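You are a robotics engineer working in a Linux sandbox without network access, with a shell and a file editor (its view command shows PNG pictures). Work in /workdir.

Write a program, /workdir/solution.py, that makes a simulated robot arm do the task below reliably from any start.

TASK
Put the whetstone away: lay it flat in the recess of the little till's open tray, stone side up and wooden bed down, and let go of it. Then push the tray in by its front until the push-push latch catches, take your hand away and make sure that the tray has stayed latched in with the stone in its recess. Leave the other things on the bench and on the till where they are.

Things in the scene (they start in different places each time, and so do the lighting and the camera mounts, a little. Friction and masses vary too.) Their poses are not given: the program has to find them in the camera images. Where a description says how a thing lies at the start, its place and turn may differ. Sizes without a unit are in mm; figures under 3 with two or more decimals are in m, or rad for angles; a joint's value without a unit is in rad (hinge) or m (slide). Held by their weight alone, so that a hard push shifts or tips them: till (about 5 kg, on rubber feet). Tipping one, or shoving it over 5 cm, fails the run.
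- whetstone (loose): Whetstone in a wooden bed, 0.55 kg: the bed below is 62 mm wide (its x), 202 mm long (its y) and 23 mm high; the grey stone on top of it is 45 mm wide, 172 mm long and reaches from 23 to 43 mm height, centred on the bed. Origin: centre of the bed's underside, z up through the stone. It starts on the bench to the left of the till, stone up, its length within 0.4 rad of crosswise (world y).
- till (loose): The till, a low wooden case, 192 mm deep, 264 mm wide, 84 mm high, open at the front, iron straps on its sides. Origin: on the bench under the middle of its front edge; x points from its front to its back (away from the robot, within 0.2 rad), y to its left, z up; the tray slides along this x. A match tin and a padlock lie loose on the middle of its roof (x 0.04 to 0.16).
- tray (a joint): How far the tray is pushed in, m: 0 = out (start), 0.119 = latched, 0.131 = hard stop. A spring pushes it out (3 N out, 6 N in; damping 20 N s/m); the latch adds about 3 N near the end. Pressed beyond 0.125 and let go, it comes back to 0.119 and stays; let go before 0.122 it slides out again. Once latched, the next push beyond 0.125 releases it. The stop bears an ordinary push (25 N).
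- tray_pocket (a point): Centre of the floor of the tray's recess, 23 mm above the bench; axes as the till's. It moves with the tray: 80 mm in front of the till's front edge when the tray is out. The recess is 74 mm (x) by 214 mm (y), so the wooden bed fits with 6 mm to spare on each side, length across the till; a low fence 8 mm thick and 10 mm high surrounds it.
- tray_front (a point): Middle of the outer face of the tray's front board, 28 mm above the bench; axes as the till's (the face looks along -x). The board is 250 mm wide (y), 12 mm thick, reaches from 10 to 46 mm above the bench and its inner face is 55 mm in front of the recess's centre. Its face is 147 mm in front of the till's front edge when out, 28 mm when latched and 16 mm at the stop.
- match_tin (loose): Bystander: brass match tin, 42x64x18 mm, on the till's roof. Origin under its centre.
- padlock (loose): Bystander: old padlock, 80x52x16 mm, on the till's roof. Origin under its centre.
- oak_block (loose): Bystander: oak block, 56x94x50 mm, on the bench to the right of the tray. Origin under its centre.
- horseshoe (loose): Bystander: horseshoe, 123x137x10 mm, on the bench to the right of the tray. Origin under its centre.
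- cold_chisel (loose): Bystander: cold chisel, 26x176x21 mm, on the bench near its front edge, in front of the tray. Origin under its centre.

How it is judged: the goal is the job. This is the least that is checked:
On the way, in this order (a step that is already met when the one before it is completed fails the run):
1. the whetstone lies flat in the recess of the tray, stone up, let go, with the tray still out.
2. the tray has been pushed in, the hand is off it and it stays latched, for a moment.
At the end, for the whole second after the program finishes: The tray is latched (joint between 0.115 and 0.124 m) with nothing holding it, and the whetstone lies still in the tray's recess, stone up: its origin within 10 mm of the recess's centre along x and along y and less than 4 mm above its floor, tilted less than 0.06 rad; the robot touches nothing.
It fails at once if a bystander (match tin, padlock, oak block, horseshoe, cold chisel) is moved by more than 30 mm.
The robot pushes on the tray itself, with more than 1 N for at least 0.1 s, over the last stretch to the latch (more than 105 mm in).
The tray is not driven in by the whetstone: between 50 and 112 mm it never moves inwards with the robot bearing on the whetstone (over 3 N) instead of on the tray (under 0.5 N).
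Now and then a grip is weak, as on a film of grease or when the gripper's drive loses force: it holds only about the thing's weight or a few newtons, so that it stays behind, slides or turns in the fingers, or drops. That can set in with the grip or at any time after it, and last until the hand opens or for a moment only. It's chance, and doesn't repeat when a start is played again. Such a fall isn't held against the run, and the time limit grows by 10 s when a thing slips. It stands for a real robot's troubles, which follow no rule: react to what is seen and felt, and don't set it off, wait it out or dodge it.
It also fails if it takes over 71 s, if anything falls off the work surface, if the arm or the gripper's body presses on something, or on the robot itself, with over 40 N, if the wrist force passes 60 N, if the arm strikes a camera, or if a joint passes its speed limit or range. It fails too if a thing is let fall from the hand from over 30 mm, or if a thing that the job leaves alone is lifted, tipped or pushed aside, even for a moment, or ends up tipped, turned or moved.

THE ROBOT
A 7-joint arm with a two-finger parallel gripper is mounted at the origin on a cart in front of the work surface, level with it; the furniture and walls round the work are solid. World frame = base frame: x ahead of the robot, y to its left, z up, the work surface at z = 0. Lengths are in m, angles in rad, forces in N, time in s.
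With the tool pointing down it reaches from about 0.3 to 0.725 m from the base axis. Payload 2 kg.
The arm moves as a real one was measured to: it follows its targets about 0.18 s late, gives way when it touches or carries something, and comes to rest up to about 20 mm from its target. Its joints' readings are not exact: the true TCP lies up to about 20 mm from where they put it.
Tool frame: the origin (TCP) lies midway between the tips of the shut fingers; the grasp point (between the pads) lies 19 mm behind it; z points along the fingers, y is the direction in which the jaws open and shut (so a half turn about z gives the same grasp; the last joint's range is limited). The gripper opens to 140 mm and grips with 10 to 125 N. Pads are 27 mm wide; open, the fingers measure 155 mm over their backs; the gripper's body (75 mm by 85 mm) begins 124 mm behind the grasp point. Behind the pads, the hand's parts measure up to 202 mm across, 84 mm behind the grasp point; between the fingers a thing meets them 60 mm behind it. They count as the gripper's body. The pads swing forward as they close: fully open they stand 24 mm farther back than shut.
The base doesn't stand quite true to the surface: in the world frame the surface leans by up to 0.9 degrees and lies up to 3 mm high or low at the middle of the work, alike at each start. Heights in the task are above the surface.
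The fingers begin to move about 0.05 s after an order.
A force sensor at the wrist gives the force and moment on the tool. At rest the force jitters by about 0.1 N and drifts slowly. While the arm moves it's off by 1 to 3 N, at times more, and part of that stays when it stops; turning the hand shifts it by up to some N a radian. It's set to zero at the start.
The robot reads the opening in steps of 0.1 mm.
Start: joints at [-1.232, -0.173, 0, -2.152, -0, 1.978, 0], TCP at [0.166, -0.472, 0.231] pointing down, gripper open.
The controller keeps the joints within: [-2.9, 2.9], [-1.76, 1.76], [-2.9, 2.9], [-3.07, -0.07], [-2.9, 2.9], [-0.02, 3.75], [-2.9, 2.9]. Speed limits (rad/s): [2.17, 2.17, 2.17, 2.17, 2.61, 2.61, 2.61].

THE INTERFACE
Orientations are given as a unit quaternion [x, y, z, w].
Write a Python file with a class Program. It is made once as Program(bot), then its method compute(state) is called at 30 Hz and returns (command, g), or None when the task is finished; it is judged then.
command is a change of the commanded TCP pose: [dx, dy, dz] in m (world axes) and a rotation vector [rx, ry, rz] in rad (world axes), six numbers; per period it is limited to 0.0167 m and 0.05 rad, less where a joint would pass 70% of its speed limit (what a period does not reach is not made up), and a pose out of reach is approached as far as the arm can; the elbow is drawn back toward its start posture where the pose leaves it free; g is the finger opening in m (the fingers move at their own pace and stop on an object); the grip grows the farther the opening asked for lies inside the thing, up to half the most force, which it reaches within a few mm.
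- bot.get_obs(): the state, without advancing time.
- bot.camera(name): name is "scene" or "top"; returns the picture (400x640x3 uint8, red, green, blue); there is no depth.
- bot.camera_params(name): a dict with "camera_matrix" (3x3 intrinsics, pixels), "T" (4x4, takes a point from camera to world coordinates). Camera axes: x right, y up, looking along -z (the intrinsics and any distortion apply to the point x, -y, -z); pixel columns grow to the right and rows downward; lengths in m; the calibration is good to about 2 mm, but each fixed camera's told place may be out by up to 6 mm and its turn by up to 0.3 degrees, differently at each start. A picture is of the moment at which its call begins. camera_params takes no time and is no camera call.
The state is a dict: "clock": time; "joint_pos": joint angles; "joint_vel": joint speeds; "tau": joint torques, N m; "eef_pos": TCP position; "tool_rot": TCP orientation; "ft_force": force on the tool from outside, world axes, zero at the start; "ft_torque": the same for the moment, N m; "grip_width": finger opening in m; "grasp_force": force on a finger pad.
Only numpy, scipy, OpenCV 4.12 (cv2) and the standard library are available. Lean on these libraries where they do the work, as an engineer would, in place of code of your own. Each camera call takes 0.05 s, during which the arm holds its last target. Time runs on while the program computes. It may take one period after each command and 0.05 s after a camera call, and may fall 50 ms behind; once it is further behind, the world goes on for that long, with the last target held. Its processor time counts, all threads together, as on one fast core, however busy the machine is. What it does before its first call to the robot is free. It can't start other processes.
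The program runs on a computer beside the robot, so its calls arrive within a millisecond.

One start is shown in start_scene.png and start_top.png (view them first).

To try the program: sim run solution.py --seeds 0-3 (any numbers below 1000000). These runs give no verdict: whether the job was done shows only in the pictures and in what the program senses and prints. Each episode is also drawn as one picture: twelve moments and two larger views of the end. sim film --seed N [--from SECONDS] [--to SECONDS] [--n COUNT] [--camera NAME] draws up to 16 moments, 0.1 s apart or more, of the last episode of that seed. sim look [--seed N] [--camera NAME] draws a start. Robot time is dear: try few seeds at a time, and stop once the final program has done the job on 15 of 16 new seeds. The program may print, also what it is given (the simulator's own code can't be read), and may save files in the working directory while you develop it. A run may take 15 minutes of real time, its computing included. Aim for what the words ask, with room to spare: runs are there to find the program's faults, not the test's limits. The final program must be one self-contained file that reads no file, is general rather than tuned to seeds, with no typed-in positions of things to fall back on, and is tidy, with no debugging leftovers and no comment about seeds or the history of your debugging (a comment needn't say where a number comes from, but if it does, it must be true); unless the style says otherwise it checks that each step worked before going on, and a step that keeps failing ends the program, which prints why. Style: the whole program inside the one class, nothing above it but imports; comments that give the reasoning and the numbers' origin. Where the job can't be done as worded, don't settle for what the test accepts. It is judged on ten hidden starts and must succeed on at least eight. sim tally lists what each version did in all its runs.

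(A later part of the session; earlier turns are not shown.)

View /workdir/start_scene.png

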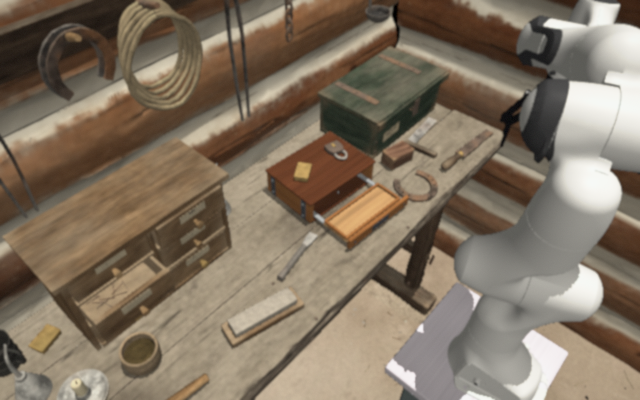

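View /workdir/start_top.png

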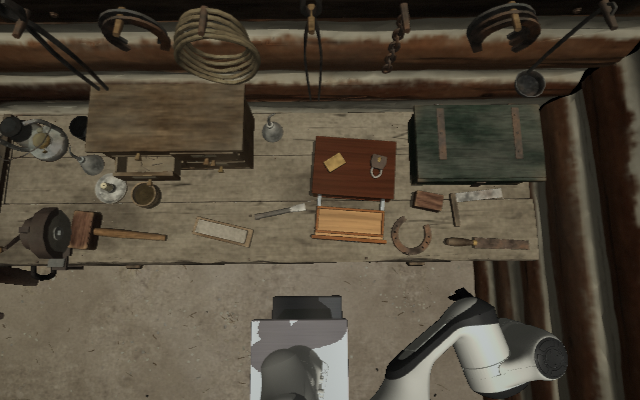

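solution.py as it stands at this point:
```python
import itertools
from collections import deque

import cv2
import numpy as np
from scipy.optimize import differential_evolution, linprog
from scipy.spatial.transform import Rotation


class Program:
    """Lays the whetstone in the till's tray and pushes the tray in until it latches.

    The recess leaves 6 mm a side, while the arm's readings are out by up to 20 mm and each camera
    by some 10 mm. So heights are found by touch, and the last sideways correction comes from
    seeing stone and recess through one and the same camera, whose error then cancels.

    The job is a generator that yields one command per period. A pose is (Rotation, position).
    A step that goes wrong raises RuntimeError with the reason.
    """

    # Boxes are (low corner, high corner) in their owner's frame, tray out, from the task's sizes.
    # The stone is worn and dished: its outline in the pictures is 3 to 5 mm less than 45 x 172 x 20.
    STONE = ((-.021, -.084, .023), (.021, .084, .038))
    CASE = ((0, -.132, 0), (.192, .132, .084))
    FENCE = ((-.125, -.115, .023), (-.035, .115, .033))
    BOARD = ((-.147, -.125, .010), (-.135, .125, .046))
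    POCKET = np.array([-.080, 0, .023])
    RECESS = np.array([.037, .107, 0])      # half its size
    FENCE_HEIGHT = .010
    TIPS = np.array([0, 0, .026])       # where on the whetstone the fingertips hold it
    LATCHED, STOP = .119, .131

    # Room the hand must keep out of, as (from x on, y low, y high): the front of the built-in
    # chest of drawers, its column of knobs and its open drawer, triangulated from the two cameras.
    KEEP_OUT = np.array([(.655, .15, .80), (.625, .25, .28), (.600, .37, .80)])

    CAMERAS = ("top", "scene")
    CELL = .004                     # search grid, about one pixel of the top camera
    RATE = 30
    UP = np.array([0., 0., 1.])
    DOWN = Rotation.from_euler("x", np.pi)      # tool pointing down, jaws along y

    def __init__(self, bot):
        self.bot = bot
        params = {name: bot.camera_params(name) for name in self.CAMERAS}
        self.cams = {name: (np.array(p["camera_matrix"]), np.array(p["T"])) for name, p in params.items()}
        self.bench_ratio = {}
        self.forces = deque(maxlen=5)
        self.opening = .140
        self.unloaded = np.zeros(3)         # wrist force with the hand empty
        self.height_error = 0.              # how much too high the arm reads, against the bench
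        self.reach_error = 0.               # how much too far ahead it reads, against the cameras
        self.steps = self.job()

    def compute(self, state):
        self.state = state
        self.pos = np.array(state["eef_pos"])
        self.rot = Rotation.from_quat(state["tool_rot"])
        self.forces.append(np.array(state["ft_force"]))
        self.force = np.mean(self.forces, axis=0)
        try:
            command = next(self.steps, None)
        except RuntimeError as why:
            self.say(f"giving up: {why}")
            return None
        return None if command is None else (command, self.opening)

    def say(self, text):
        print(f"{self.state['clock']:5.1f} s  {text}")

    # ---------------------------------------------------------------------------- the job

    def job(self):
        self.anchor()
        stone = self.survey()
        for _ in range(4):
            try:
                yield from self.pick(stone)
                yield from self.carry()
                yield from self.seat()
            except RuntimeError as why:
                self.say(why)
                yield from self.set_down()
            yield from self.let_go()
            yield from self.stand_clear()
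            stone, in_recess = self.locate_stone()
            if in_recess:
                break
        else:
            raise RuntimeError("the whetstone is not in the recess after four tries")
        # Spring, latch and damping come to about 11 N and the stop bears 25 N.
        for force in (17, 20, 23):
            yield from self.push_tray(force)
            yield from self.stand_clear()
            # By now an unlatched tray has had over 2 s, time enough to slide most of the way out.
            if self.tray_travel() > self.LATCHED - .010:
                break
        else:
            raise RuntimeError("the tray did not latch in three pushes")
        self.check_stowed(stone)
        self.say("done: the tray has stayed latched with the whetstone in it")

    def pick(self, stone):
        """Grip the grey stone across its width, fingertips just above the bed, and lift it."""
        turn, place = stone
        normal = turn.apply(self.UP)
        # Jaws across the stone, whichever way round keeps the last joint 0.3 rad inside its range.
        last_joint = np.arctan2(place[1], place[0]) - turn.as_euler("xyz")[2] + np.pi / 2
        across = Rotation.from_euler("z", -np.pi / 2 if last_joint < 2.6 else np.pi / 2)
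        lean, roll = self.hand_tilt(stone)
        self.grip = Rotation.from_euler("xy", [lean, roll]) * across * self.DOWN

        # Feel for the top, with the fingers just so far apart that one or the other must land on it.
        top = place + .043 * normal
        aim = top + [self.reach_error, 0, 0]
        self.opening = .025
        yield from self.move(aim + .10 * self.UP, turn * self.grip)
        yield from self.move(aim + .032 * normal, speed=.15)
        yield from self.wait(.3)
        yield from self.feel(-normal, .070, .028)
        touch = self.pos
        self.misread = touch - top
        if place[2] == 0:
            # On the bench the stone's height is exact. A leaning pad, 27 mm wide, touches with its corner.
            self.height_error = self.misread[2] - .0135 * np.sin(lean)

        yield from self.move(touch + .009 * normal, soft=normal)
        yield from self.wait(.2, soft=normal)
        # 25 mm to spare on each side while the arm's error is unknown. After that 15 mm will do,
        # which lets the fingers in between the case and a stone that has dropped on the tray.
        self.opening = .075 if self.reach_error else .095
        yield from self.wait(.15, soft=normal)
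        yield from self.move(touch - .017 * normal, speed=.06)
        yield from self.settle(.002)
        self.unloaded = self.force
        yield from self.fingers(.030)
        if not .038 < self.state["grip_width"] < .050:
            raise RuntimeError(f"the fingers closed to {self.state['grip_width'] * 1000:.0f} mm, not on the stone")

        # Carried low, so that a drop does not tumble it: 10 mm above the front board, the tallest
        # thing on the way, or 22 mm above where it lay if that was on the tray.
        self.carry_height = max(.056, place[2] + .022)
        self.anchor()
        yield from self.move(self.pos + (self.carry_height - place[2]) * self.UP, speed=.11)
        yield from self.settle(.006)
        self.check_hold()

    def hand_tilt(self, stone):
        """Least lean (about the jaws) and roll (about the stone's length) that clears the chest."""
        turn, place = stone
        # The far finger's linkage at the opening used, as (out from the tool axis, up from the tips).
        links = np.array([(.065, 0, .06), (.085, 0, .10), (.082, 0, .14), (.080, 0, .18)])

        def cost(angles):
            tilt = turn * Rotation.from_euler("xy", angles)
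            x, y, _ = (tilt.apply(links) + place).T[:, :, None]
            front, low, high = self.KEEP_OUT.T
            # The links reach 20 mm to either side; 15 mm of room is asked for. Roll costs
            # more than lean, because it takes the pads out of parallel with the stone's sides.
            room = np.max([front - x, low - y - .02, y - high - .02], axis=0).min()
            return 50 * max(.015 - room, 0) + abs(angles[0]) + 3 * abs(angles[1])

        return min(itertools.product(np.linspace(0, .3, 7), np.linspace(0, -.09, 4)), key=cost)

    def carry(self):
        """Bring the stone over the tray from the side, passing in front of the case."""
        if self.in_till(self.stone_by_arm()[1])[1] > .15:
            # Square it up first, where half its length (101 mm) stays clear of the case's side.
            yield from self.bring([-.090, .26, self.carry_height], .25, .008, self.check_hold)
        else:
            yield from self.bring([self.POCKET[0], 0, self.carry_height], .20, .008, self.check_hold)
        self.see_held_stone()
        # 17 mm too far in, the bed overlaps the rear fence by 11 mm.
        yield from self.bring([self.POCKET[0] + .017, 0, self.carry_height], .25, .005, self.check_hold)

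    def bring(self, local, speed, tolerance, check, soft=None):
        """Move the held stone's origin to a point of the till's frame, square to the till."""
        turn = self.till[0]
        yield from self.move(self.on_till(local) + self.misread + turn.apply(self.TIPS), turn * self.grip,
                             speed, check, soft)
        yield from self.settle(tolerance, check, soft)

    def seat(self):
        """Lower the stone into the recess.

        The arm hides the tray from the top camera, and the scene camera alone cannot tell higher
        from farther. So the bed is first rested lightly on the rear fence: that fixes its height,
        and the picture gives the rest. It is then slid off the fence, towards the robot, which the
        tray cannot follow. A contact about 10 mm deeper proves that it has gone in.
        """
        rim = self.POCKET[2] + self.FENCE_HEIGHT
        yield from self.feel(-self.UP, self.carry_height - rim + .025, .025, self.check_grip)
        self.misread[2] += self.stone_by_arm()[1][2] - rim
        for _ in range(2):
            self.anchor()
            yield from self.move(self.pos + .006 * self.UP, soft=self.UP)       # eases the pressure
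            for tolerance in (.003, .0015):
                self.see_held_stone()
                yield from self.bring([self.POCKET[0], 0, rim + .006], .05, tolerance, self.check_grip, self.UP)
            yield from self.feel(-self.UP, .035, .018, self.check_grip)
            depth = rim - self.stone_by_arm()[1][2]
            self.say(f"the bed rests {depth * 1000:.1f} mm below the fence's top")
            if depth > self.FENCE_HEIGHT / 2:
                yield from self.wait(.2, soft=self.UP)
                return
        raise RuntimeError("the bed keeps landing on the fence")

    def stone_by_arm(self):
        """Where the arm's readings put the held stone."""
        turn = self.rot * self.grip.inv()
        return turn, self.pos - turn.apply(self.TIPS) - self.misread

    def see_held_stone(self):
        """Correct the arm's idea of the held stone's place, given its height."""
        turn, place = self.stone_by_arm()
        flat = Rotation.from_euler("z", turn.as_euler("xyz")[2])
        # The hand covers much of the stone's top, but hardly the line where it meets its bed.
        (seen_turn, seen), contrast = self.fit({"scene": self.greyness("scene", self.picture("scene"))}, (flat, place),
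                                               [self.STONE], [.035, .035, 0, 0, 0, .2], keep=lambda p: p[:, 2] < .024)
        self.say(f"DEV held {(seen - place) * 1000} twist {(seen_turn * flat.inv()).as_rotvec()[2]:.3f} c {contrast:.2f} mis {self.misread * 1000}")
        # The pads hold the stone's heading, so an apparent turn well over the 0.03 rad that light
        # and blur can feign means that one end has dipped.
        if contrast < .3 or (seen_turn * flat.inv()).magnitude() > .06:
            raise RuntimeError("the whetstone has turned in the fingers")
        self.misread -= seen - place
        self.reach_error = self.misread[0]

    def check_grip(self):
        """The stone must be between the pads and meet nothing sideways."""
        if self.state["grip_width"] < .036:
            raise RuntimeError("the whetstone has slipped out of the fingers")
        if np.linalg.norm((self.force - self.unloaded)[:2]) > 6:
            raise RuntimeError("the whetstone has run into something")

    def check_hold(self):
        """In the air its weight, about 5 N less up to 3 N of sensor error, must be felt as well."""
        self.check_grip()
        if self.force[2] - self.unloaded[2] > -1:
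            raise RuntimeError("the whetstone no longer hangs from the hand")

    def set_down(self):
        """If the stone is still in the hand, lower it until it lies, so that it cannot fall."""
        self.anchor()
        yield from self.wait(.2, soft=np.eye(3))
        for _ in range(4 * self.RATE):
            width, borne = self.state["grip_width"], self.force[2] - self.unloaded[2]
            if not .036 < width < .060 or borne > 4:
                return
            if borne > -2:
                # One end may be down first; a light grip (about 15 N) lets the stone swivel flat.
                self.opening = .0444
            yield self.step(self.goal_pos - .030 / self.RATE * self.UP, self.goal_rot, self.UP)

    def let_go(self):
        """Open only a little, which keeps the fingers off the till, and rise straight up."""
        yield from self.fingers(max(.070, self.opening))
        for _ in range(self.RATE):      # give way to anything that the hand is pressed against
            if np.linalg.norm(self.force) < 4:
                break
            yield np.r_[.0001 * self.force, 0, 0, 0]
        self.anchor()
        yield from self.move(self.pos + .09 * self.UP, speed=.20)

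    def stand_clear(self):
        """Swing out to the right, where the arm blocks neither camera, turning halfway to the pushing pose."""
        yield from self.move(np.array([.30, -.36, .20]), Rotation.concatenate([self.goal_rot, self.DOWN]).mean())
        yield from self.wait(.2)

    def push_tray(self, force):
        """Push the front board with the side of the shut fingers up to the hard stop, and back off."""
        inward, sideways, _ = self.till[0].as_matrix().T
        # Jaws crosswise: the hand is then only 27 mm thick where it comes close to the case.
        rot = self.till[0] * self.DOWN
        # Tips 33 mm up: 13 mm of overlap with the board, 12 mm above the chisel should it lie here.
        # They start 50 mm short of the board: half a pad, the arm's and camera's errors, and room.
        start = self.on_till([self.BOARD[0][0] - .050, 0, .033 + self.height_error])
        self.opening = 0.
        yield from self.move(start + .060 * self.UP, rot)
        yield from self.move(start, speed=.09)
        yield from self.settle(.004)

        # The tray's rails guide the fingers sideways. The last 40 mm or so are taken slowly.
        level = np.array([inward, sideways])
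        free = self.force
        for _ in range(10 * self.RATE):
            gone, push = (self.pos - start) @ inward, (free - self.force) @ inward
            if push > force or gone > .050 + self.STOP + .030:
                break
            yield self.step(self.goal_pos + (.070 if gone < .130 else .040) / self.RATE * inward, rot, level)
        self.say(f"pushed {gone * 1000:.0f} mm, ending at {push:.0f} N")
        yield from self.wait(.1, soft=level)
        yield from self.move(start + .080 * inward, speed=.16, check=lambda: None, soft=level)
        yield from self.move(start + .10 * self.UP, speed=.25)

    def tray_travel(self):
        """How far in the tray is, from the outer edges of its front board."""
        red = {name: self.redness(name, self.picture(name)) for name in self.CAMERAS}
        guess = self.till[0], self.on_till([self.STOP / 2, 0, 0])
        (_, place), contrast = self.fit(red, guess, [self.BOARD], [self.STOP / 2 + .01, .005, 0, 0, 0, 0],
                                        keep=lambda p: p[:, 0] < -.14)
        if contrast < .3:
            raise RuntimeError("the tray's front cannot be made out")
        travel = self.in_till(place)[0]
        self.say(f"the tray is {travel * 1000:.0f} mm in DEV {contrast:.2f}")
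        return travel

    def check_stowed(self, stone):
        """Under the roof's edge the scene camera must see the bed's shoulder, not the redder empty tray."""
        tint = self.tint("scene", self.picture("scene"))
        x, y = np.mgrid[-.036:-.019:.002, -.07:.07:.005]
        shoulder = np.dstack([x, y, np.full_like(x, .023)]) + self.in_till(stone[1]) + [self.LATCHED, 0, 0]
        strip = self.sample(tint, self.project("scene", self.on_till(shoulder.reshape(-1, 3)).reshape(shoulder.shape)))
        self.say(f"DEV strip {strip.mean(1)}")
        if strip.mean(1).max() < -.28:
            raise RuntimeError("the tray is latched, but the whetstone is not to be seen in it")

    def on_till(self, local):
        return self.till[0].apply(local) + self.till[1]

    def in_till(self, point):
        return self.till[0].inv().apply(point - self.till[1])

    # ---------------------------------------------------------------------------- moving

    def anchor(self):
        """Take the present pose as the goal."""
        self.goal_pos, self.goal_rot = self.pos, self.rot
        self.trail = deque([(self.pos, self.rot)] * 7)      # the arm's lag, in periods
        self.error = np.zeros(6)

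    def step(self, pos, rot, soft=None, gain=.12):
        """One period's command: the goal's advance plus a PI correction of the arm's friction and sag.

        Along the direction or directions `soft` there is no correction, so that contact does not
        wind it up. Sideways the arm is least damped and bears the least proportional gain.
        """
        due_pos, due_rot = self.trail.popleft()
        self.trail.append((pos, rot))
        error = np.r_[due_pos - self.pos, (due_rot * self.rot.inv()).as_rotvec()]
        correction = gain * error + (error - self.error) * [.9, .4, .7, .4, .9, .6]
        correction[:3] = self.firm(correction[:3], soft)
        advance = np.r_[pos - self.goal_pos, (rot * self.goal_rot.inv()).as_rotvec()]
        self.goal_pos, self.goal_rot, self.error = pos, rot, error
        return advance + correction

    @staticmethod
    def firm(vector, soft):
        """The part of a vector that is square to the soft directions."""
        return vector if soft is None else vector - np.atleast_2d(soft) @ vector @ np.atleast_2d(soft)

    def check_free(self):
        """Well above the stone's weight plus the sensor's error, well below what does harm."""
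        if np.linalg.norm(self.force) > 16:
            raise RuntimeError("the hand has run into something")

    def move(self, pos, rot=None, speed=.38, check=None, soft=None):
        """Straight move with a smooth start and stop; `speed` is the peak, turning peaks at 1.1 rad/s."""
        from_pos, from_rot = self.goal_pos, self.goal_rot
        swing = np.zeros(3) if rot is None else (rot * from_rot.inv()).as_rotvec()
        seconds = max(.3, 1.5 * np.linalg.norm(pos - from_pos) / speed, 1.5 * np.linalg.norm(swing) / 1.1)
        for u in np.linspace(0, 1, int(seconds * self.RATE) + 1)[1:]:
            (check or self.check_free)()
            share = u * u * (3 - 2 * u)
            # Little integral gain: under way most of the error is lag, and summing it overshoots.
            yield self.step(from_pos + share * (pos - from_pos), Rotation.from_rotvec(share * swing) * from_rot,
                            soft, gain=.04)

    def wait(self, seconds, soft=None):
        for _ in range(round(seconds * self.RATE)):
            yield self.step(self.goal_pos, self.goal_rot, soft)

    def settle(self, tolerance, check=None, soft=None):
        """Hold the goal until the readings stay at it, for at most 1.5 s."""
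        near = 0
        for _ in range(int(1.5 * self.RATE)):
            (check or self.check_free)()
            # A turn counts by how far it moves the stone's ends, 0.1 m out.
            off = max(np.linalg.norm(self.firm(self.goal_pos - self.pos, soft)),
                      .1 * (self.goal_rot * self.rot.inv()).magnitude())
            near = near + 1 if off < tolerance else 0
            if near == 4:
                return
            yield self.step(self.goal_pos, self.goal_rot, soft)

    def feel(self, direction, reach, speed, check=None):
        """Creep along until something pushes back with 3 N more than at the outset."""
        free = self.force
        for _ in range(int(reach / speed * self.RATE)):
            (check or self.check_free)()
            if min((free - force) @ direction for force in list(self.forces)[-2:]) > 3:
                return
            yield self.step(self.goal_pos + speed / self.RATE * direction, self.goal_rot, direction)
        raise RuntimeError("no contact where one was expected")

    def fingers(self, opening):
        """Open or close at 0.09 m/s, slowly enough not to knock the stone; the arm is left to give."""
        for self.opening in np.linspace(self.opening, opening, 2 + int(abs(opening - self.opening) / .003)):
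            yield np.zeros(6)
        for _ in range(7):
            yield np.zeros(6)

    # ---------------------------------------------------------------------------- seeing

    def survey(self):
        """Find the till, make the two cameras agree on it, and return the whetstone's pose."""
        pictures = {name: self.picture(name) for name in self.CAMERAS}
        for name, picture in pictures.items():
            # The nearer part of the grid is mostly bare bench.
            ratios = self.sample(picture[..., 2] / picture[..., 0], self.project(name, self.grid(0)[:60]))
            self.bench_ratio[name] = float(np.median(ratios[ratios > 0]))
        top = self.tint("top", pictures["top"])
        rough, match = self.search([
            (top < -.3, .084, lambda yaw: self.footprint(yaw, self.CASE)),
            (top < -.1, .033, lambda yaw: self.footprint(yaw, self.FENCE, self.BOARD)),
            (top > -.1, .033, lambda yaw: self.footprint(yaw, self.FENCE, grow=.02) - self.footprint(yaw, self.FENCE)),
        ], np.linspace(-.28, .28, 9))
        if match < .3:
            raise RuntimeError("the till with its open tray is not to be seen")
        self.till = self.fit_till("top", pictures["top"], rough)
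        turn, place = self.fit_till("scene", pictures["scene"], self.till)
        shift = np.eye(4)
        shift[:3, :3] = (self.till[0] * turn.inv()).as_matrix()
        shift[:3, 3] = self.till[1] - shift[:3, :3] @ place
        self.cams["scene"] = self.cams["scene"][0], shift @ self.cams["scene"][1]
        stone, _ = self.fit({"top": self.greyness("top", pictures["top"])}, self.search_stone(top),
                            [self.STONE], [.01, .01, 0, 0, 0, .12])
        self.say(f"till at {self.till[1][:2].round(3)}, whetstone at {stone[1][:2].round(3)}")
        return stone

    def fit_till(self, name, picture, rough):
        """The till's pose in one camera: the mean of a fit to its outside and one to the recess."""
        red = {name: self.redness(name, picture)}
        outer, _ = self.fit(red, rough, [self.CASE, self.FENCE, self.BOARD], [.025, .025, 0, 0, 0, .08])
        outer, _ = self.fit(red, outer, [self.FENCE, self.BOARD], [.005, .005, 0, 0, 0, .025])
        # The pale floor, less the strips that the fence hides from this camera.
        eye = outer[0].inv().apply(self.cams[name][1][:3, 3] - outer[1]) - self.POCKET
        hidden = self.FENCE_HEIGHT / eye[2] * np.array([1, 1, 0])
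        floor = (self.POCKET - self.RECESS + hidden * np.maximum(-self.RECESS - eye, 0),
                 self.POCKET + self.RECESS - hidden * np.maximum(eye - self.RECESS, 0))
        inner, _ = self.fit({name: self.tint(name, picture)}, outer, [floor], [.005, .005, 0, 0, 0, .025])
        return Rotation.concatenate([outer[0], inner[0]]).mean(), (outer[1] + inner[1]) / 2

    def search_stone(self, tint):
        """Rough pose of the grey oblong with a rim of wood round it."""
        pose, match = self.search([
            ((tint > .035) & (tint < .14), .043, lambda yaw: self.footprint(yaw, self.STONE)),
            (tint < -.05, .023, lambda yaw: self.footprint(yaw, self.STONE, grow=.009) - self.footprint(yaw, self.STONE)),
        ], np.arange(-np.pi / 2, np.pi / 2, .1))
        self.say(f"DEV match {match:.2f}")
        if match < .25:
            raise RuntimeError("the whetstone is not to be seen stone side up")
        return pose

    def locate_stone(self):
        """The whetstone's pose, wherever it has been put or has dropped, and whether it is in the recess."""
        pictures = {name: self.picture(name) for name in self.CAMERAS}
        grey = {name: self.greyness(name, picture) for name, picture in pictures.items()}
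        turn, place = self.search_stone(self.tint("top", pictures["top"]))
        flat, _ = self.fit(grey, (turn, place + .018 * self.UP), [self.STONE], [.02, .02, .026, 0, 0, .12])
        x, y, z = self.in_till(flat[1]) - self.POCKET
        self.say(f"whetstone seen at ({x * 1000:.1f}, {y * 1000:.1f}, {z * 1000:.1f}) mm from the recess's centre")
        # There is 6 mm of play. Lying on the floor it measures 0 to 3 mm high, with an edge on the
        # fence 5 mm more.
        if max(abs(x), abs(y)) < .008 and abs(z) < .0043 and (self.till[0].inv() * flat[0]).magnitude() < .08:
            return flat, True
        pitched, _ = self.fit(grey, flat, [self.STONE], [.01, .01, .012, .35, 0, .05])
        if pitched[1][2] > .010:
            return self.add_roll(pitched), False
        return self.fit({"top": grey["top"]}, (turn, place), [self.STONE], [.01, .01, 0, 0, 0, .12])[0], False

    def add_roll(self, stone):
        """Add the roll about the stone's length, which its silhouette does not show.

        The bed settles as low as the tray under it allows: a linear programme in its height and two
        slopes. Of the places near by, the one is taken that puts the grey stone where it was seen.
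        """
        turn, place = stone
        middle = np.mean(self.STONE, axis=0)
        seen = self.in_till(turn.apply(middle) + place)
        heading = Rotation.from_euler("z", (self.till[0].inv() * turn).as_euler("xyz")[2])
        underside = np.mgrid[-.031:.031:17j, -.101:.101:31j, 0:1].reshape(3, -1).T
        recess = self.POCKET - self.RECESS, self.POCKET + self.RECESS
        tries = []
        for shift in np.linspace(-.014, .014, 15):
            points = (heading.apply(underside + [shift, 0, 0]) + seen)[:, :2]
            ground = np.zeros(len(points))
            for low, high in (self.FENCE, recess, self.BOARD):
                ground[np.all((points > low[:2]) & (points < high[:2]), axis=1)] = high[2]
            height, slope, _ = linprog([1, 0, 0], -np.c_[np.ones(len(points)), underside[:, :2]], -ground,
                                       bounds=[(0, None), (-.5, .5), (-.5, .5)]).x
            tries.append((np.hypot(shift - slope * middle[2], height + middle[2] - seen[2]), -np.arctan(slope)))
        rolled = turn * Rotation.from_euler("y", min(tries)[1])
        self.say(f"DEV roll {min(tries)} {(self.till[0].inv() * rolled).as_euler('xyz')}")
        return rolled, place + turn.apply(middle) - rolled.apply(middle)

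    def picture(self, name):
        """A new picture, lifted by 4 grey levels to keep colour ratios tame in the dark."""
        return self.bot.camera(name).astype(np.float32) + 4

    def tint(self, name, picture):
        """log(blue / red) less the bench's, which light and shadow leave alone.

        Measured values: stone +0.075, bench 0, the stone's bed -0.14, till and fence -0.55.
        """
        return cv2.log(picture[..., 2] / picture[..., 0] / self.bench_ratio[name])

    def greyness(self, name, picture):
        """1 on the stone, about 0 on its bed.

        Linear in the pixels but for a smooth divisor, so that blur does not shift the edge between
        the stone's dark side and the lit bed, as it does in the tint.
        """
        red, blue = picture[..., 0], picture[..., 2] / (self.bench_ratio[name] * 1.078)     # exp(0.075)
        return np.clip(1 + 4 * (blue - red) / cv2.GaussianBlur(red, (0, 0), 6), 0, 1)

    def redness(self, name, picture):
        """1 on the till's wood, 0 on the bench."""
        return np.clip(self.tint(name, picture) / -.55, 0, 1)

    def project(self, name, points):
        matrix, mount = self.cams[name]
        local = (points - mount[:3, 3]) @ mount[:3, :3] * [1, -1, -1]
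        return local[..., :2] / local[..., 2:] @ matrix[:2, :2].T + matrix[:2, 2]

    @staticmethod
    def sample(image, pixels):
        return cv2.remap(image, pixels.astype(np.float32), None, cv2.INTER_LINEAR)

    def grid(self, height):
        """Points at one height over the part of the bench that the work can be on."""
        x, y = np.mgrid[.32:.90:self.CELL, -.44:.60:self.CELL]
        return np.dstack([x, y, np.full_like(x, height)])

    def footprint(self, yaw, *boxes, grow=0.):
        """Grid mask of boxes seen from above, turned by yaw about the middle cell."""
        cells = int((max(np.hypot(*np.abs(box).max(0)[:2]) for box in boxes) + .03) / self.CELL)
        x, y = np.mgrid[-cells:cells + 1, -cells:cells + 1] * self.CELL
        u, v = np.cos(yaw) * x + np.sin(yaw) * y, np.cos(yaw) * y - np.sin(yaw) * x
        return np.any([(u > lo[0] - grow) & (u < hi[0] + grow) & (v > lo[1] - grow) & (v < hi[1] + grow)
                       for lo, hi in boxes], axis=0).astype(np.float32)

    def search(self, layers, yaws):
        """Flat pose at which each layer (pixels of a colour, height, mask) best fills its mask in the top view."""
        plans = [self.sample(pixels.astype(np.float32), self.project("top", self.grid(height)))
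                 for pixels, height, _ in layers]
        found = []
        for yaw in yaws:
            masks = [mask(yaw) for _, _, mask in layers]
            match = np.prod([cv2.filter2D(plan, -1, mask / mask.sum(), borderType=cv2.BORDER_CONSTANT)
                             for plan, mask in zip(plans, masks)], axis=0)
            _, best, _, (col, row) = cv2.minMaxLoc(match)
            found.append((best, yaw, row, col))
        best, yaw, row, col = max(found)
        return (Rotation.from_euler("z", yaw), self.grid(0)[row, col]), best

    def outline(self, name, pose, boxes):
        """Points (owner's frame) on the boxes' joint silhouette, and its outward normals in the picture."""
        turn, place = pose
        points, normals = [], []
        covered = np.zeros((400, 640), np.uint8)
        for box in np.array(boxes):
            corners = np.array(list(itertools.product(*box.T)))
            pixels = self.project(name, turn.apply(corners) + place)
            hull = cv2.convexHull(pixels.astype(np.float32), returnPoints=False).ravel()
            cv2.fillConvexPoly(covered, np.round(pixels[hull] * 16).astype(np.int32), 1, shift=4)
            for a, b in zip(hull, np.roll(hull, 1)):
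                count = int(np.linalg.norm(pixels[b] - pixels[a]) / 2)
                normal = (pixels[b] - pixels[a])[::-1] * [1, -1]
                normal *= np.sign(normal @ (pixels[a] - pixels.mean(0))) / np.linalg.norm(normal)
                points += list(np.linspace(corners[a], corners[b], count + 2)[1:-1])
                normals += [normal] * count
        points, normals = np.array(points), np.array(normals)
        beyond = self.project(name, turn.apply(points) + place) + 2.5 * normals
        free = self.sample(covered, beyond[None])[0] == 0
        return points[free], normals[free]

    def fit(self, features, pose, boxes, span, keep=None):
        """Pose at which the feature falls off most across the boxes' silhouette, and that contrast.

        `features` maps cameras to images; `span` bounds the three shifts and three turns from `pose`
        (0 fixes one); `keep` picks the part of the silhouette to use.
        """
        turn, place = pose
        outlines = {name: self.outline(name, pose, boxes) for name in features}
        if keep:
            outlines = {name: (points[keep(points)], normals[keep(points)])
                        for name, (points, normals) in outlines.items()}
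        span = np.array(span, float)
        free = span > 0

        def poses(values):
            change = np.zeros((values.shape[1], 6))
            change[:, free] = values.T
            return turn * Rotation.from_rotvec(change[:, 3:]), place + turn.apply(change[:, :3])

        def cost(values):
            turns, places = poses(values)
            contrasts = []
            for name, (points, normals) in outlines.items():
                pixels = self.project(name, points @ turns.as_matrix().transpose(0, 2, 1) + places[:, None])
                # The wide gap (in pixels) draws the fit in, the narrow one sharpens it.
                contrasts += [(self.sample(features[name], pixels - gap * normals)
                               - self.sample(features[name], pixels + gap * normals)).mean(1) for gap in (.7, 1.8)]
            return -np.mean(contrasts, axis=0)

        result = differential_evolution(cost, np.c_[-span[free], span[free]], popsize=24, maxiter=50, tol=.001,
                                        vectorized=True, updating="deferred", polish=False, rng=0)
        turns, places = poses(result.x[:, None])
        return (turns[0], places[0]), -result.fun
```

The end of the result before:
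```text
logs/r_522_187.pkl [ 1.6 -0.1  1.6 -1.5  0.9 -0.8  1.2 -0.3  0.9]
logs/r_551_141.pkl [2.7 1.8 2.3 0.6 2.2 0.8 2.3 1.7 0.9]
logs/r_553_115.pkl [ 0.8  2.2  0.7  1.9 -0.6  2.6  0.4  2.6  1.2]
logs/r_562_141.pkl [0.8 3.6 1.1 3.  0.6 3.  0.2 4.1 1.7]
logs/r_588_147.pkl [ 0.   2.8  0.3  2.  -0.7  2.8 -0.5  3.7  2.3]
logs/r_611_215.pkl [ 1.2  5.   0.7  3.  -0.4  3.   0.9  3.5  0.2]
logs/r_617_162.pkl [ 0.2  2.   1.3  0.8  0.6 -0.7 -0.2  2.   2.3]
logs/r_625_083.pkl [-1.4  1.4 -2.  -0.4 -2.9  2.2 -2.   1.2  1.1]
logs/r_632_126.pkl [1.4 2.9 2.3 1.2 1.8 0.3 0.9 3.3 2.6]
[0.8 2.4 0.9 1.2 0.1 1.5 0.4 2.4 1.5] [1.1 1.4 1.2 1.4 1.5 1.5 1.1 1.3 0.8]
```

```bash
cd /workdir; python3 - <<'E'
import re
s=open('solution.py').read()
def rep(a,b):
    global s
    assert s.count(a)==1,a
    s=s.replace(a,b)
rep('''        self.reach_error = self.misread[0]
''','')
rep('''        self.see_held_stone()
        # 17 mm''','''        self.see_held_stone()
        self.reach_error = self.misread[0]
        # 17 mm''')
rep("After that 15 mm will do","After that 17 mm will do")
rep(".075 if self.reach_error",".080 if self.reach_error")
rep('''            for tolerance in (.003, .0015):
                self.see_held_stone()
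                yield from self.bring([self.POCKET[0], 0, rim + .006], .05, tolerance, self.check_grip, self.UP)
''','''            for tolerance in (.003, .0015):
                self.see_held_stone()
                # Aimed at the centre it ends 2 mm to the left on average, as the top camera shows.
                yield from self.bring([self.POCKET[0], -.002, rim + .006], .05, tolerance, self.check_grip, self.UP)
''')
rep(' mm in DEV {contrast:.2f}',' mm in')
s=re.sub(r' *self\.say\(f"DEV.*\n','',s)
assert 'DEV' not in s
open('solution.py','w').write(s)
E
cat > f2.py <<'E'
    def push_tray(s,force):
        yield from Base.push_tray(s,7 if force==17 else force)
E
cat solution.py devtail.py f2.py > dev.py; sim run dev.py --seeds 28; cat solution.py; awk 'length>120' solution.py
```

```text
seed 28: ran (39.47 s, 0.33 s of it while the program computed)
  peaks (forces smoothed over 0.04 s; joint_speed as a share of its limit): {'wrist_N': 24.33, 'joint_speed': 0.65}
  printed:
      0.0 s  till at [ 0.589 -0.133], whetstone at [0.559 0.151]
      0.0 s  tilt [ 0.   -0.03] yaw -0.19
     16.6 s  the bed rests 10.4 mm below the fence's top
     19.6 s  whetstone seen at (1.5, -1.8, -0.3) mm from the recess's centre
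     24.6 s  pushed 140 mm, ending at 7 N
     27.6 s  the tray is 1 mm in
     34.4 s  pushed 178 mm, ending at 20 N
     38.0 s  the tray is 120 mm in
     38.0 s  done: the tray has stayed latched with the whetstone in it
    logs/r_588_132.pkl
seed 28 drawn, picture: /workdir/pics/film_28_28.png
1 run
import itertools
from collections import deque

import cv2
import numpy as np
from scipy.optimize import differential_evolution, linprog
from scipy.spatial.transform import Rotation


class Program:
    """Lays the whetstone in the till's tray and pushes the tray in until it latches.

    The recess leaves 6 mm a side, while the arm's readings are out by up to 20 mm and each camera
    by some 10 mm. So heights are found by touch, and the last sideways correction comes from
    seeing stone and recess through one and the same camera, whose error then cancels.

    The job is a generator that yields one command per period. A pose is (Rotation, position).
    A step that goes wrong raises RuntimeError with the reason.
    """

    # Boxes are (low corner, high corner) in their owner's frame, tray out, from the task's sizes.
    # The stone is worn and dished: its outline in the pictures is 3 to 5 mm less than 45 x 172 x 20.
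    STONE = ((-.021, -.084, .023), (.021, .084, .038))
    CASE = ((0, -.132, 0), (.192, .132, .084))
    FENCE = ((-.125, -.115, .023), (-.035, .115, .033))
    BOARD = ((-.147, -.125, .010), (-.135, .125, .046))
    POCKET = np.array([-.080, 0, .023])
    RECESS = np.array([.037, .107, 0])      # half its size
    FENCE_HEIGHT = .010
    TIPS = np.array([0, 0, .026])       # where on the whetstone the fingertips hold it
    LATCHED, STOP = .119, .131

    # Room the hand must keep out of, as (from x on, y low, y high): the front of the built-in
    # chest of drawers, its column of knobs and its open drawer, triangulated from the two cameras.
    KEEP_OUT = np.array([(.655, .15, .80), (.625, .25, .28), (.600, .37, .80)])

    CAMERAS = ("top", "scene")
    CELL = .004                     # search grid, about one pixel of the top camera
    RATE = 30
    UP = np.array([0., 0., 1.])
    DOWN = Rotation.from_euler("x", np.pi)      # tool pointing down, jaws along y

    def __init__(self, bot):
        self.bot = bot
        params = {name: bot.camera_params(name) for name in self.CAMERAS}
        self.cams = {name: (np.array(p["camera_matrix"]), np.array(p["T"])) for name, p in params.items()}
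        self.bench_ratio = {}
        self.forces = deque(maxlen=5)
        self.opening = .140
        self.unloaded = np.zeros(3)         # wrist force with the hand empty
        self.height_error = 0.              # how much too high the arm reads, against the bench
        self.reach_error = 0.               # how much too far ahead it reads, against the cameras
        self.steps = self.job()

    def compute(self, state):
        self.state = state
        self.pos = np.array(state["eef_pos"])
        self.rot = Rotation.from_quat(state["tool_rot"])
        self.forces.append(np.array(state["ft_force"]))
        self.force = np.mean(self.forces, axis=0)
        try:
            command = next(self.steps, None)
        except RuntimeError as why:
            self.say(f"giving up: {why}")
            return None
        return None if command is None else (command, self.opening)

    def say(self, text):
        print(f"{self.state['clock']:5.1f} s  {text}")

    # ---------------------------------------------------------------------------- the job

    def job(self):
        self.anchor()
        stone = self.survey()
        for _ in range(4):
            try:
                yield from self.pick(stone)
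                yield from self.carry()
                yield from self.seat()
            except RuntimeError as why:
                self.say(why)
                yield from self.set_down()
            yield from self.let_go()
            yield from self.stand_clear()
            stone, in_recess = self.locate_stone()
            if in_recess:
                break
        else:
            raise RuntimeError("the whetstone is not in the recess after four tries")
        # Spring, latch and damping come to about 11 N and the stop bears 25 N.
        for force in (17, 20, 23):
            yield from self.push_tray(force)
            yield from self.stand_clear()
            # By now an unlatched tray has had over 2 s, time enough to slide most of the way out.
            if self.tray_travel() > self.LATCHED - .010:
                break
        else:
            raise RuntimeError("the tray did not latch in three pushes")
        self.check_stowed(stone)
        self.say("done: the tray has stayed latched with the whetstone in it")

    def pick(self, stone):
        """Grip the grey stone across its width, fingertips just above the bed, and lift it."""
        turn, place = stone
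        normal = turn.apply(self.UP)
        # Jaws across the stone, whichever way round keeps the last joint 0.3 rad inside its range.
        last_joint = np.arctan2(place[1], place[0]) - turn.as_euler("xyz")[2] + np.pi / 2
        across = Rotation.from_euler("z", -np.pi / 2 if last_joint < 2.6 else np.pi / 2)
        lean, roll = self.hand_tilt(stone)
        self.grip = Rotation.from_euler("xy", [lean, roll]) * across * self.DOWN

        # Feel for the top, with the fingers just so far apart that one or the other must land on it.
        top = place + .043 * normal
        aim = top + [self.reach_error, 0, 0]
        self.opening = .025
        yield from self.move(aim + .10 * self.UP, turn * self.grip)
        yield from self.move(aim + .032 * normal, speed=.15)
        yield from self.wait(.3)
        yield from self.feel(-normal, .070, .028)
        touch = self.pos
        self.misread = touch - top
        if place[2] == 0:
            # On the bench the stone's height is exact. A leaning pad, 27 mm wide, touches with its corner.
            self.height_error = self.misread[2] - .0135 * np.sin(lean)

        yield from self.move(touch + .009 * normal, soft=normal)
        yield from self.wait(.2, soft=normal)
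        # 25 mm to spare on each side while the arm's error is unknown. After that 17 mm will do,
        # which lets the fingers in between the case and a stone that has dropped on the tray.
        self.opening = .080 if self.reach_error else .095
        yield from self.wait(.15, soft=normal)
        yield from self.move(touch - .017 * normal, speed=.06)
        yield from self.settle(.002)
        self.unloaded = self.force
        yield from self.fingers(.030)
        if not .038 < self.state["grip_width"] < .050:
            raise RuntimeError(f"the fingers closed to {self.state['grip_width'] * 1000:.0f} mm, not on the stone")

        # Carried low, so that a drop does not tumble it: 10 mm above the front board, the tallest
        # thing on the way, or 22 mm above where it lay if that was on the tray.
        self.carry_height = max(.056, place[2] + .022)
        self.anchor()
        yield from self.move(self.pos + (self.carry_height - place[2]) * self.UP, speed=.11)
        yield from self.settle(.006)
        self.check_hold()

    def hand_tilt(self, stone):
        """Least lean (about the jaws) and roll (about the stone's length) that clears the chest."""
        turn, place = stone
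        # The far finger's linkage at the opening used, as (out from the tool axis, up from the tips).
        links = np.array([(.065, 0, .06), (.085, 0, .10), (.082, 0, .14), (.080, 0, .18)])

        def cost(angles):
            tilt = turn * Rotation.from_euler("xy", angles)
            x, y, _ = (tilt.apply(links) + place).T[:, :, None]
            front, low, high = self.KEEP_OUT.T
            # The links reach 20 mm to either side; 15 mm of room is asked for. Roll costs
            # more than lean, because it takes the pads out of parallel with the stone's sides.
            room = np.max([front - x, low - y - .02, y - high - .02], axis=0).min()
            return 50 * max(.015 - room, 0) + abs(angles[0]) + 3 * abs(angles[1])

        return min(itertools.product(np.linspace(0, .3, 7), np.linspace(0, -.09, 4)), key=cost)

    def carry(self):
        """Bring the stone over the tray from the side, passing in front of the case."""
        if self.in_till(self.stone_by_arm()[1])[1] > .15:
            # Square it up first, where half its length (101 mm) stays clear of the case's side.
            yield from self.bring([-.090, .26, self.carry_height], .25, .008, self.check_hold)
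        else:
            yield from self.bring([self.POCKET[0], 0, self.carry_height], .20, .008, self.check_hold)
        self.see_held_stone()
        self.reach_error = self.misread[0]
        # 17 mm too far in, the bed overlaps the rear fence by 11 mm.
        yield from self.bring([self.POCKET[0] + .017, 0, self.carry_height], .25, .005, self.check_hold)

    def bring(self, local, speed, tolerance, check, soft=None):
        """Move the held stone's origin to a point of the till's frame, square to the till."""
        turn = self.till[0]
        yield from self.move(self.on_till(local) + self.misread + turn.apply(self.TIPS), turn * self.grip,
                             speed, check, soft)
        yield from self.settle(tolerance, check, soft)

    def seat(self):
        """Lower the stone into the recess.

        The arm hides the tray from the top camera, and the scene camera alone cannot tell higher
        from farther. So the bed is first rested lightly on the rear fence: that fixes its height,
        and the picture gives the rest. It is then slid off the fence, towards the robot, which the
        tray cannot follow. A contact about 10 mm deeper proves that it has gone in.
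        """
        rim = self.POCKET[2] + self.FENCE_HEIGHT
        yield from self.feel(-self.UP, self.carry_height - rim + .025, .025, self.check_grip)
        self.misread[2] += self.stone_by_arm()[1][2] - rim
        for _ in range(2):
            self.anchor()
            yield from self.move(self.pos + .006 * self.UP, soft=self.UP)       # eases the pressure
            for tolerance in (.003, .0015):
                self.see_held_stone()
                # Aimed at the centre it ends 2 mm to the left on average, as the top camera shows.
                yield from self.bring([self.POCKET[0], -.002, rim + .006], .05, tolerance, self.check_grip, self.UP)
            yield from self.feel(-self.UP, .035, .018, self.check_grip)
            depth = rim - self.stone_by_arm()[1][2]
            self.say(f"the bed rests {depth * 1000:.1f} mm below the fence's top")
            if depth > self.FENCE_HEIGHT / 2:
                yield from self.wait(.2, soft=self.UP)
                return
        raise RuntimeError("the bed keeps landing on the fence")

    def stone_by_arm(self):
        """Where the arm's readings put the held stone."""
        turn = self.rot * self.grip.inv()
        return turn, self.pos - turn.apply(self.TIPS) - self.misread

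    def see_held_stone(self):
        """Correct the arm's idea of the held stone's place, given its height."""
        turn, place = self.stone_by_arm()
        flat = Rotation.from_euler("z", turn.as_euler("xyz")[2])
        # The hand covers much of the stone's top, but hardly the line where it meets its bed.
        (seen_turn, seen), contrast = self.fit({"scene": self.greyness("scene", self.picture("scene"))}, (flat, place),
                                               [self.STONE], [.035, .035, 0, 0, 0, .2], keep=lambda p: p[:, 2] < .024)
        # The pads hold the stone's heading, so an apparent turn well over the 0.03 rad that light
        # and blur can feign means that one end has dipped.
        if contrast < .3 or (seen_turn * flat.inv()).magnitude() > .06:
            raise RuntimeError("the whetstone has turned in the fingers")
        self.misread -= seen - place

    def check_grip(self):
        """The stone must be between the pads and meet nothing sideways."""
        if self.state["grip_width"] < .036:
            raise RuntimeError("the whetstone has slipped out of the fingers")
        if np.linalg.norm((self.force - self.unloaded)[:2]) > 6:
            raise RuntimeError("the whetstone has run into something")

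    def check_hold(self):
        """In the air its weight, about 5 N less up to 3 N of sensor error, must be felt as well."""
        self.check_grip()
        if self.force[2] - self.unloaded[2] > -1:
            raise RuntimeError("the whetstone no longer hangs from the hand")

    def set_down(self):
        """If the stone is still in the hand, lower it until it lies, so that it cannot fall."""
        self.anchor()
        yield from self.wait(.2, soft=np.eye(3))
        for _ in range(4 * self.RATE):
            width, borne = self.state["grip_width"], self.force[2] - self.unloaded[2]
            if not .036 < width < .060 or borne > 4:
                return
            if borne > -2:
                # One end may be down first; a light grip (about 15 N) lets the stone swivel flat.
                self.opening = .0444
            yield self.step(self.goal_pos - .030 / self.RATE * self.UP, self.goal_rot, self.UP)

    def let_go(self):
        """Open only a little, which keeps the fingers off the till, and rise straight up."""
        yield from self.fingers(max(.070, self.opening))
        for _ in range(self.RATE):      # give way to anything that the hand is pressed against
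            if np.linalg.norm(self.force) < 4:
                break
            yield np.r_[.0001 * self.force, 0, 0, 0]
        self.anchor()
        yield from self.move(self.pos + .09 * self.UP, speed=.20)

    def stand_clear(self):
        """Swing out to the right, where the arm blocks neither camera, turning halfway to the pushing pose."""
        yield from self.move(np.array([.30, -.36, .20]), Rotation.concatenate([self.goal_rot, self.DOWN]).mean())
        yield from self.wait(.2)

    def push_tray(self, force):
        """Push the front board with the side of the shut fingers up to the hard stop, and back off."""
        inward, sideways, _ = self.till[0].as_matrix().T
        # Jaws crosswise: the hand is then only 27 mm thick where it comes close to the case.
        rot = self.till[0] * self.DOWN
        # Tips 33 mm up: 13 mm of overlap with the board, 12 mm above the chisel should it lie here.
        # They start 50 mm short of the board: half a pad, the arm's and camera's errors, and room.
        start = self.on_till([self.BOARD[0][0] - .050, 0, .033 + self.height_error])
< truncated lines 292-365 >
...free(self):
        """Well above the stone's weight plus the sensor's error, well below what does harm."""
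        if np.linalg.norm(self.force) > 16:
            raise RuntimeError("the hand has run into something")

    def move(self, pos, rot=None, speed=.38, check=None, soft=None):
        """Straight move with a smooth start and stop; `speed` is the peak, turning peaks at 1.1 rad/s."""
        from_pos, from_rot = self.goal_pos, self.goal_rot
        swing = np.zeros(3) if rot is None else (rot * from_rot.inv()).as_rotvec()
        seconds = max(.3, 1.5 * np.linalg.norm(pos - from_pos) / speed, 1.5 * np.linalg.norm(swing) / 1.1)
        for u in np.linspace(0, 1, int(seconds * self.RATE) + 1)[1:]:
            (check or self.check_free)()
            share = u * u * (3 - 2 * u)
            # Little integral gain: under way most of the error is lag, and summing it overshoots.
            yield self.step(from_pos + share * (pos - from_pos), Rotation.from_rotvec(share * swing) * from_rot,
                            soft, gain=.04)

    def wait(self, seconds, soft=None):
        for _ in range(round(seconds * self.RATE)):
            yield self.step(self.goal_pos, self.goal_rot, soft)

    def settle(self, tolerance, check=None, soft=None):
        """Hold the goal until the readings stay at it, for at most 1.5 s."""
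        near = 0
        for _ in range(int(1.5 * self.RATE)):
            (check or self.check_free)()
            # A turn counts by how far it moves the stone's ends, 0.1 m out.
            off = max(np.linalg.norm(self.firm(self.goal_pos - self.pos, soft)),
                      .1 * (self.goal_rot * self.rot.inv()).magnitude())
            near = near + 1 if off < tolerance else 0
            if near == 4:
                return
            yield self.step(self.goal_pos, self.goal_rot, soft)

    def feel(self, direction, reach, speed, check=None):
        """Creep along until something pushes back with 3 N more than at the outset."""
        free = self.force
        for _ in range(int(reach / speed * self.RATE)):
            (check or self.check_free)()
            if min((free - force) @ direction for force in list(self.forces)[-2:]) > 3:
                return
            yield self.step(self.goal_pos + speed / self.RATE * direction, self.goal_rot, direction)
        raise RuntimeError("no contact where one was expected")

    def fingers(self, opening):
        """Open or close at 0.09 m/s, slowly enough not to knock the stone; the arm is left to give."""
        for self.opening in np.linspace(self.opening, opening, 2 + int(abs(opening - self.opening) / .003)):
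            yield np.zeros(6)
        for _ in range(7):
            yield np.zeros(6)

    # ---------------------------------------------------------------------------- seeing

    def survey(self):
        """Find the till, make the two cameras agree on it, and return the whetstone's pose."""
        pictures = {name: self.picture(name) for name in self.CAMERAS}
        for name, picture in pictures.items():
            # The nearer part of the grid is mostly bare bench.
            ratios = self.sample(picture[..., 2] / picture[..., 0], self.project(name, self.grid(0)[:60]))
            self.bench_ratio[name] = float(np.median(ratios[ratios > 0]))
        top = self.tint("top", pictures["top"])
        rough, match = self.search([
            (top < -.3, .084, lambda yaw: self.footprint(yaw, self.CASE)),
            (top < -.1, .033, lambda yaw: self.footprint(yaw, self.FENCE, self.BOARD)),
            (top > -.1, .033, lambda yaw: self.footprint(yaw, self.FENCE, grow=.02) - self.footprint(yaw, self.FENCE)),
        ], np.linspace(-.28, .28, 9))
        if match < .3:
            raise RuntimeError("the till with its open tray is not to be seen")
        self.till = self.fit_till("top", pictures["top"], rough)
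        turn, place = self.fit_till("scene", pictures["scene"], self.till)
        shift = np.eye(4)
        shift[:3, :3] = (self.till[0] * turn.inv()).as_matrix()
        shift[:3, 3] = self.till[1] - shift[:3, :3] @ place
        self.cams["scene"] = self.cams["scene"][0], shift @ self.cams["scene"][1]
        stone, _ = self.fit({"top": self.greyness("top", pictures["top"])}, self.search_stone(top),
                            [self.STONE], [.01, .01, 0, 0, 0, .12])
        self.say(f"till at {self.till[1][:2].round(3)}, whetstone at {stone[1][:2].round(3)}")
        return stone

    def fit_till(self, name, picture, rough):
        """The till's pose in one camera: the mean of a fit to its outside and one to the recess."""
        red = {name: self.redness(name, picture)}
        outer, _ = self.fit(red, rough, [self.CASE, self.FENCE, self.BOARD], [.025, .025, 0, 0, 0, .08])
        outer, _ = self.fit(red, outer, [self.FENCE, self.BOARD], [.005, .005, 0, 0, 0, .025])
        # The pale floor, less the strips that the fence hides from this camera.
        eye = outer[0].inv().apply(self.cams[name][1][:3, 3] - outer[1]) - self.POCKET
        hidden = self.FENCE_HEIGHT / eye[2] * np.array([1, 1, 0])
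        floor = (self.POCKET - self.RECESS + hidden * np.maximum(-self.RECESS - eye, 0),
                 self.POCKET + self.RECESS - hidden * np.maximum(eye - self.RECESS, 0))
        inner, _ = self.fit({name: self.tint(name, picture)}, outer, [floor], [.005, .005, 0, 0, 0, .025])
        return Rotation.concatenate([outer[0], inner[0]]).mean(), (outer[1] + inner[1]) / 2

    def search_stone(self, tint):
        """Rough pose of the grey oblong with a rim of wood round it."""
        pose, match = self.search([
            ((tint > .035) & (tint < .14), .043, lambda yaw: self.footprint(yaw, self.STONE)),
            (tint < -.05, .023, lambda yaw: self.footprint(yaw, self.STONE, grow=.009) - self.footprint(yaw, self.STONE)),
        ], np.arange(-np.pi / 2, np.pi / 2, .1))
        if match < .25:
            raise RuntimeError("the whetstone is not to be seen stone side up")
        return pose

    def locate_stone(self):
        """The whetstone's pose, wherever it has been put or has dropped, and whether it is in the recess."""
        pictures = {name: self.picture(name) for name in self.CAMERAS}
        grey = {name: self.greyness(name, picture) for name, picture in pictures.items()}
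        turn, place = self.search_stone(self.tint("top", pictures["top"]))
        flat, _ = self.fit(grey, (turn, place + .018 * self.UP), [self.STONE], [.02, .02, .026, 0, 0, .12])
        x, y, z = self.in_till(flat[1]) - self.POCKET
        self.say(f"whetstone seen at ({x * 1000:.1f}, {y * 1000:.1f}, {z * 1000:.1f}) mm from the recess's centre")
        # There is 6 mm of play. Lying on the floor it measures 0 to 3 mm high, with an edge on the
        # fence 5 mm more.
        if max(abs(x), abs(y)) < .008 and abs(z) < .0043 and (self.till[0].inv() * flat[0]).magnitude() < .08:
            return flat, True
        pitched, _ = self.fit(grey, flat, [self.STONE], [.01, .01, .012, .35, 0, .05])
        if pitched[1][2] > .010:
            return self.add_roll(pitched), False
        return self.fit({"top": grey["top"]}, (turn, place), [self.STONE], [.01, .01, 0, 0, 0, .12])[0], False

    def add_roll(self, stone):
        """Add the roll about the stone's length, which its silhouette does not show.

        The bed settles as low as the tray under it allows: a linear programme in its height and two
        slopes. Of the places near by, the one is taken that puts the grey stone where it was seen.
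        """
        turn, place = stone
        middle = np.mean(self.STONE, axis=0)
        seen = self.in_till(turn.apply(middle) + place)
        heading = Rotation.from_euler("z", (self.till[0].inv() * turn).as_euler("xyz")[2])
        underside = np.mgrid[-.031:.031:17j, -.101:.101:31j, 0:1].reshape(3, -1).T
        recess = self.POCKET - self.RECESS, self.POCKET + self.RECESS
        tries = []
        for shift in np.linspace(-.014, .014, 15):
            points = (heading.apply(underside + [shift, 0, 0]) + seen)[:, :2]
            ground = np.zeros(len(points))
            for low, high in (self.FENCE, recess, self.BOARD):
                ground[np.all((points > low[:2]) & (points < high[:2]), axis=1)] = high[2]
            height, slope, _ = linprog([1, 0, 0], -np.c_[np.ones(len(points)), underside[:, :2]], -ground,
                                       bounds=[(0, None), (-.5, .5), (-.5, .5)]).x
            tries.append((np.hypot(shift - slope * middle[2], height + middle[2] - seen[2]), -np.arctan(slope)))
        rolled = turn * Rotation.from_euler("y", min(tries)[1])
        return rolled, place + turn.apply(middle) - rolled.apply(middle)

    def picture(self, name):
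        """A new picture, lifted by 4 grey levels to keep colour ratios tame in the dark."""
        return self.bot.camera(name).astype(np.float32) + 4

    def tint(self, name, picture):
        """log(blue / red) less the bench's, which light and shadow leave alone.

        Measured values: stone +0.075, bench 0, the stone's bed -0.14, till and fence -0.55.
        """
        return cv2.log(picture[..., 2] / picture[..., 0] / self.bench_ratio[name])

    def greyness(self, name, picture):
        """1 on the stone, about 0 on its bed.

        Linear in the pixels but for a smooth divisor, so that blur does not shift the edge between
        the stone's dark side and the lit bed, as it does in the tint.
        """
        red, blue = picture[..., 0], picture[..., 2] / (self.bench_ratio[name] * 1.078)     # exp(0.075)
        return np.clip(1 + 4 * (blue - red) / cv2.GaussianBlur(red, (0, 0), 6), 0, 1)

    def redness(self, name, picture):
        """1 on the till's wood, 0 on the bench."""
        return np.clip(self.tint(name, picture) / -.55, 0, 1)

    def project(self, name, points):
        matrix, mount = self.cams[name]
        local = (points - mount[:3, 3]) @ mount[:3, :3] * [1, -1, -1]
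        return local[..., :2] / local[..., 2:] @ matrix[:2, :2].T + matrix[:2, 2]

    @staticmethod
    def sample(image, pixels):
        return cv2.remap(image, pixels.astype(np.float32), None, cv2.INTER_LINEAR)

    def grid(self, height):
        """Points at one height over the part of the bench that the work can be on."""
        x, y = np.mgrid[.32:.90:self.CELL, -.44:.60:self.CELL]
        return np.dstack([x, y, np.full_like(x, height)])

    def footprint(self, yaw, *boxes, grow=0.):
        """Grid mask of boxes seen from above, turned by yaw about the middle cell."""
        cells = int((max(np.hypot(*np.abs(box).max(0)[:2]) for box in boxes) + .03) / self.CELL)
        x, y = np.mgrid[-cells:cells + 1, -cells:cells + 1] * self.CELL
        u, v = np.cos(yaw) * x + np.sin(yaw) * y, np.cos(yaw) * y - np.sin(yaw) * x
        return np.any([(u > lo[0] - grow) & (u < hi[0] + grow) & (v > lo[1] - grow) & (v < hi[1] + grow)
                       for lo, hi in boxes], axis=0).astype(np.float32)

    def search(self, layers, yaws):
        """Flat pose at which each layer (pixels of a colour, height, mask) best fills its mask in the top view."""
        plans = [self.sample(pixels.astype(np.float32), self.project("top", self.grid(height)))
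                 for pixels, height, _ in layers]
        found = []
        for yaw in yaws:
            masks = [mask(yaw) for _, _, mask in layers]
            match = np.prod([cv2.filter2D(plan, -1, mask / mask.sum(), borderType=cv2.BORDER_CONSTANT)
                             for plan, mask in zip(plans, masks)], axis=0)
            _, best, _, (col, row) = cv2.minMaxLoc(match)
            found.append((best, yaw, row, col))
        best, yaw, row, col = max(found)
        return (Rotation.from_euler("z", yaw), self.grid(0)[row, col]), best

    def outline(self, name, pose, boxes):
        """Points (owner's frame) on the boxes' joint silhouette, and its outward normals in the picture."""
        turn, place = pose
        points, normals = [], []
        covered = np.zeros((400, 640), np.uint8)
        for box in np.array(boxes):
            corners = np.array(list(itertools.product(*box.T)))
            pixels = self.project(name, turn.apply(corners) + place)
            hull = cv2.convexHull(pixels.astype(np.float32), returnPoints=False).ravel()
            cv2.fillConvexPoly(covered, np.round(pixels[hull] * 16).astype(np.int32), 1, shift=4)
            for a, b in zip(hull, np.roll(hull, 1)):
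                count = int(np.linalg.norm(pixels[b] - pixels[a]) / 2)
                normal = (pixels[b] - pixels[a])[::-1] * [1, -1]
                normal *= np.sign(normal @ (pixels[a] - pixels.mean(0))) / np.linalg.norm(normal)
                points += list(np.linspace(corners[a], corners[b], count + 2)[1:-1])
                normals += [normal] * count
        points, normals = np.array(points), np.array(normals)
        beyond = self.project(name, turn.apply(points) + place) + 2.5 * normals
        free = self.sample(covered, beyond[None])[0] == 0
        return points[free], normals[free]

    def fit(self, features, pose, boxes, span, keep=None):
        """Pose at which the feature falls off most across the boxes' silhouette, and that contrast.

        `features` maps cameras to images; `span` bounds the three shifts and three turns from `pose`
        (0 fixes one); `keep` picks the part of the silhouette to use.
        """
        turn, place = pose
        outlines = {name: self.outline(name, pose, boxes) for name in features}
        if keep:
            outlines = {name: (points[keep(points)], normals[keep(points)])
                        for name, (points, normals) in outlines.items()}
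        span = np.array(span, float)
        free = span > 0

        def poses(values):
            change = np.zeros((values.shape[1], 6))
            change[:, free] = values.T
            return turn * Rotation.from_rotvec(change[:, 3:]), place + turn.apply(change[:, :3])

        def cost(values):
            turns, places = poses(values)
            contrasts = []
            for name, (points, normals) in outlines.items():
                pixels = self.project(name, points @ turns.as_matrix().transpose(0, 2, 1) + places[:, None])
                # The wide gap (in pixels) draws the fit in, the narrow one sharpens it.
                contrasts += [(self.sample(features[name], pixels - gap * normals)
                               - self.sample(features[name], pixels + gap * normals)).mean(1) for gap in (.7, 1.8)]
            return -np.mean(contrasts, axis=0)

        result = differential_evolution(cost, np.c_[-span[free], span[free]], popsize=24, maxiter=50, tol=.001,
                                        vectorized=True, updating="deferred", polish=False, rng=0)
        turns, places = poses(result.x[:, None])
        return (turns[0], places[0]), -result.fun
            (tint < -.05, .023, lambda yaw: self.footprint(yaw, self.STONE, grow=.009) - self.footprint(yaw, self.STONE)),
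```

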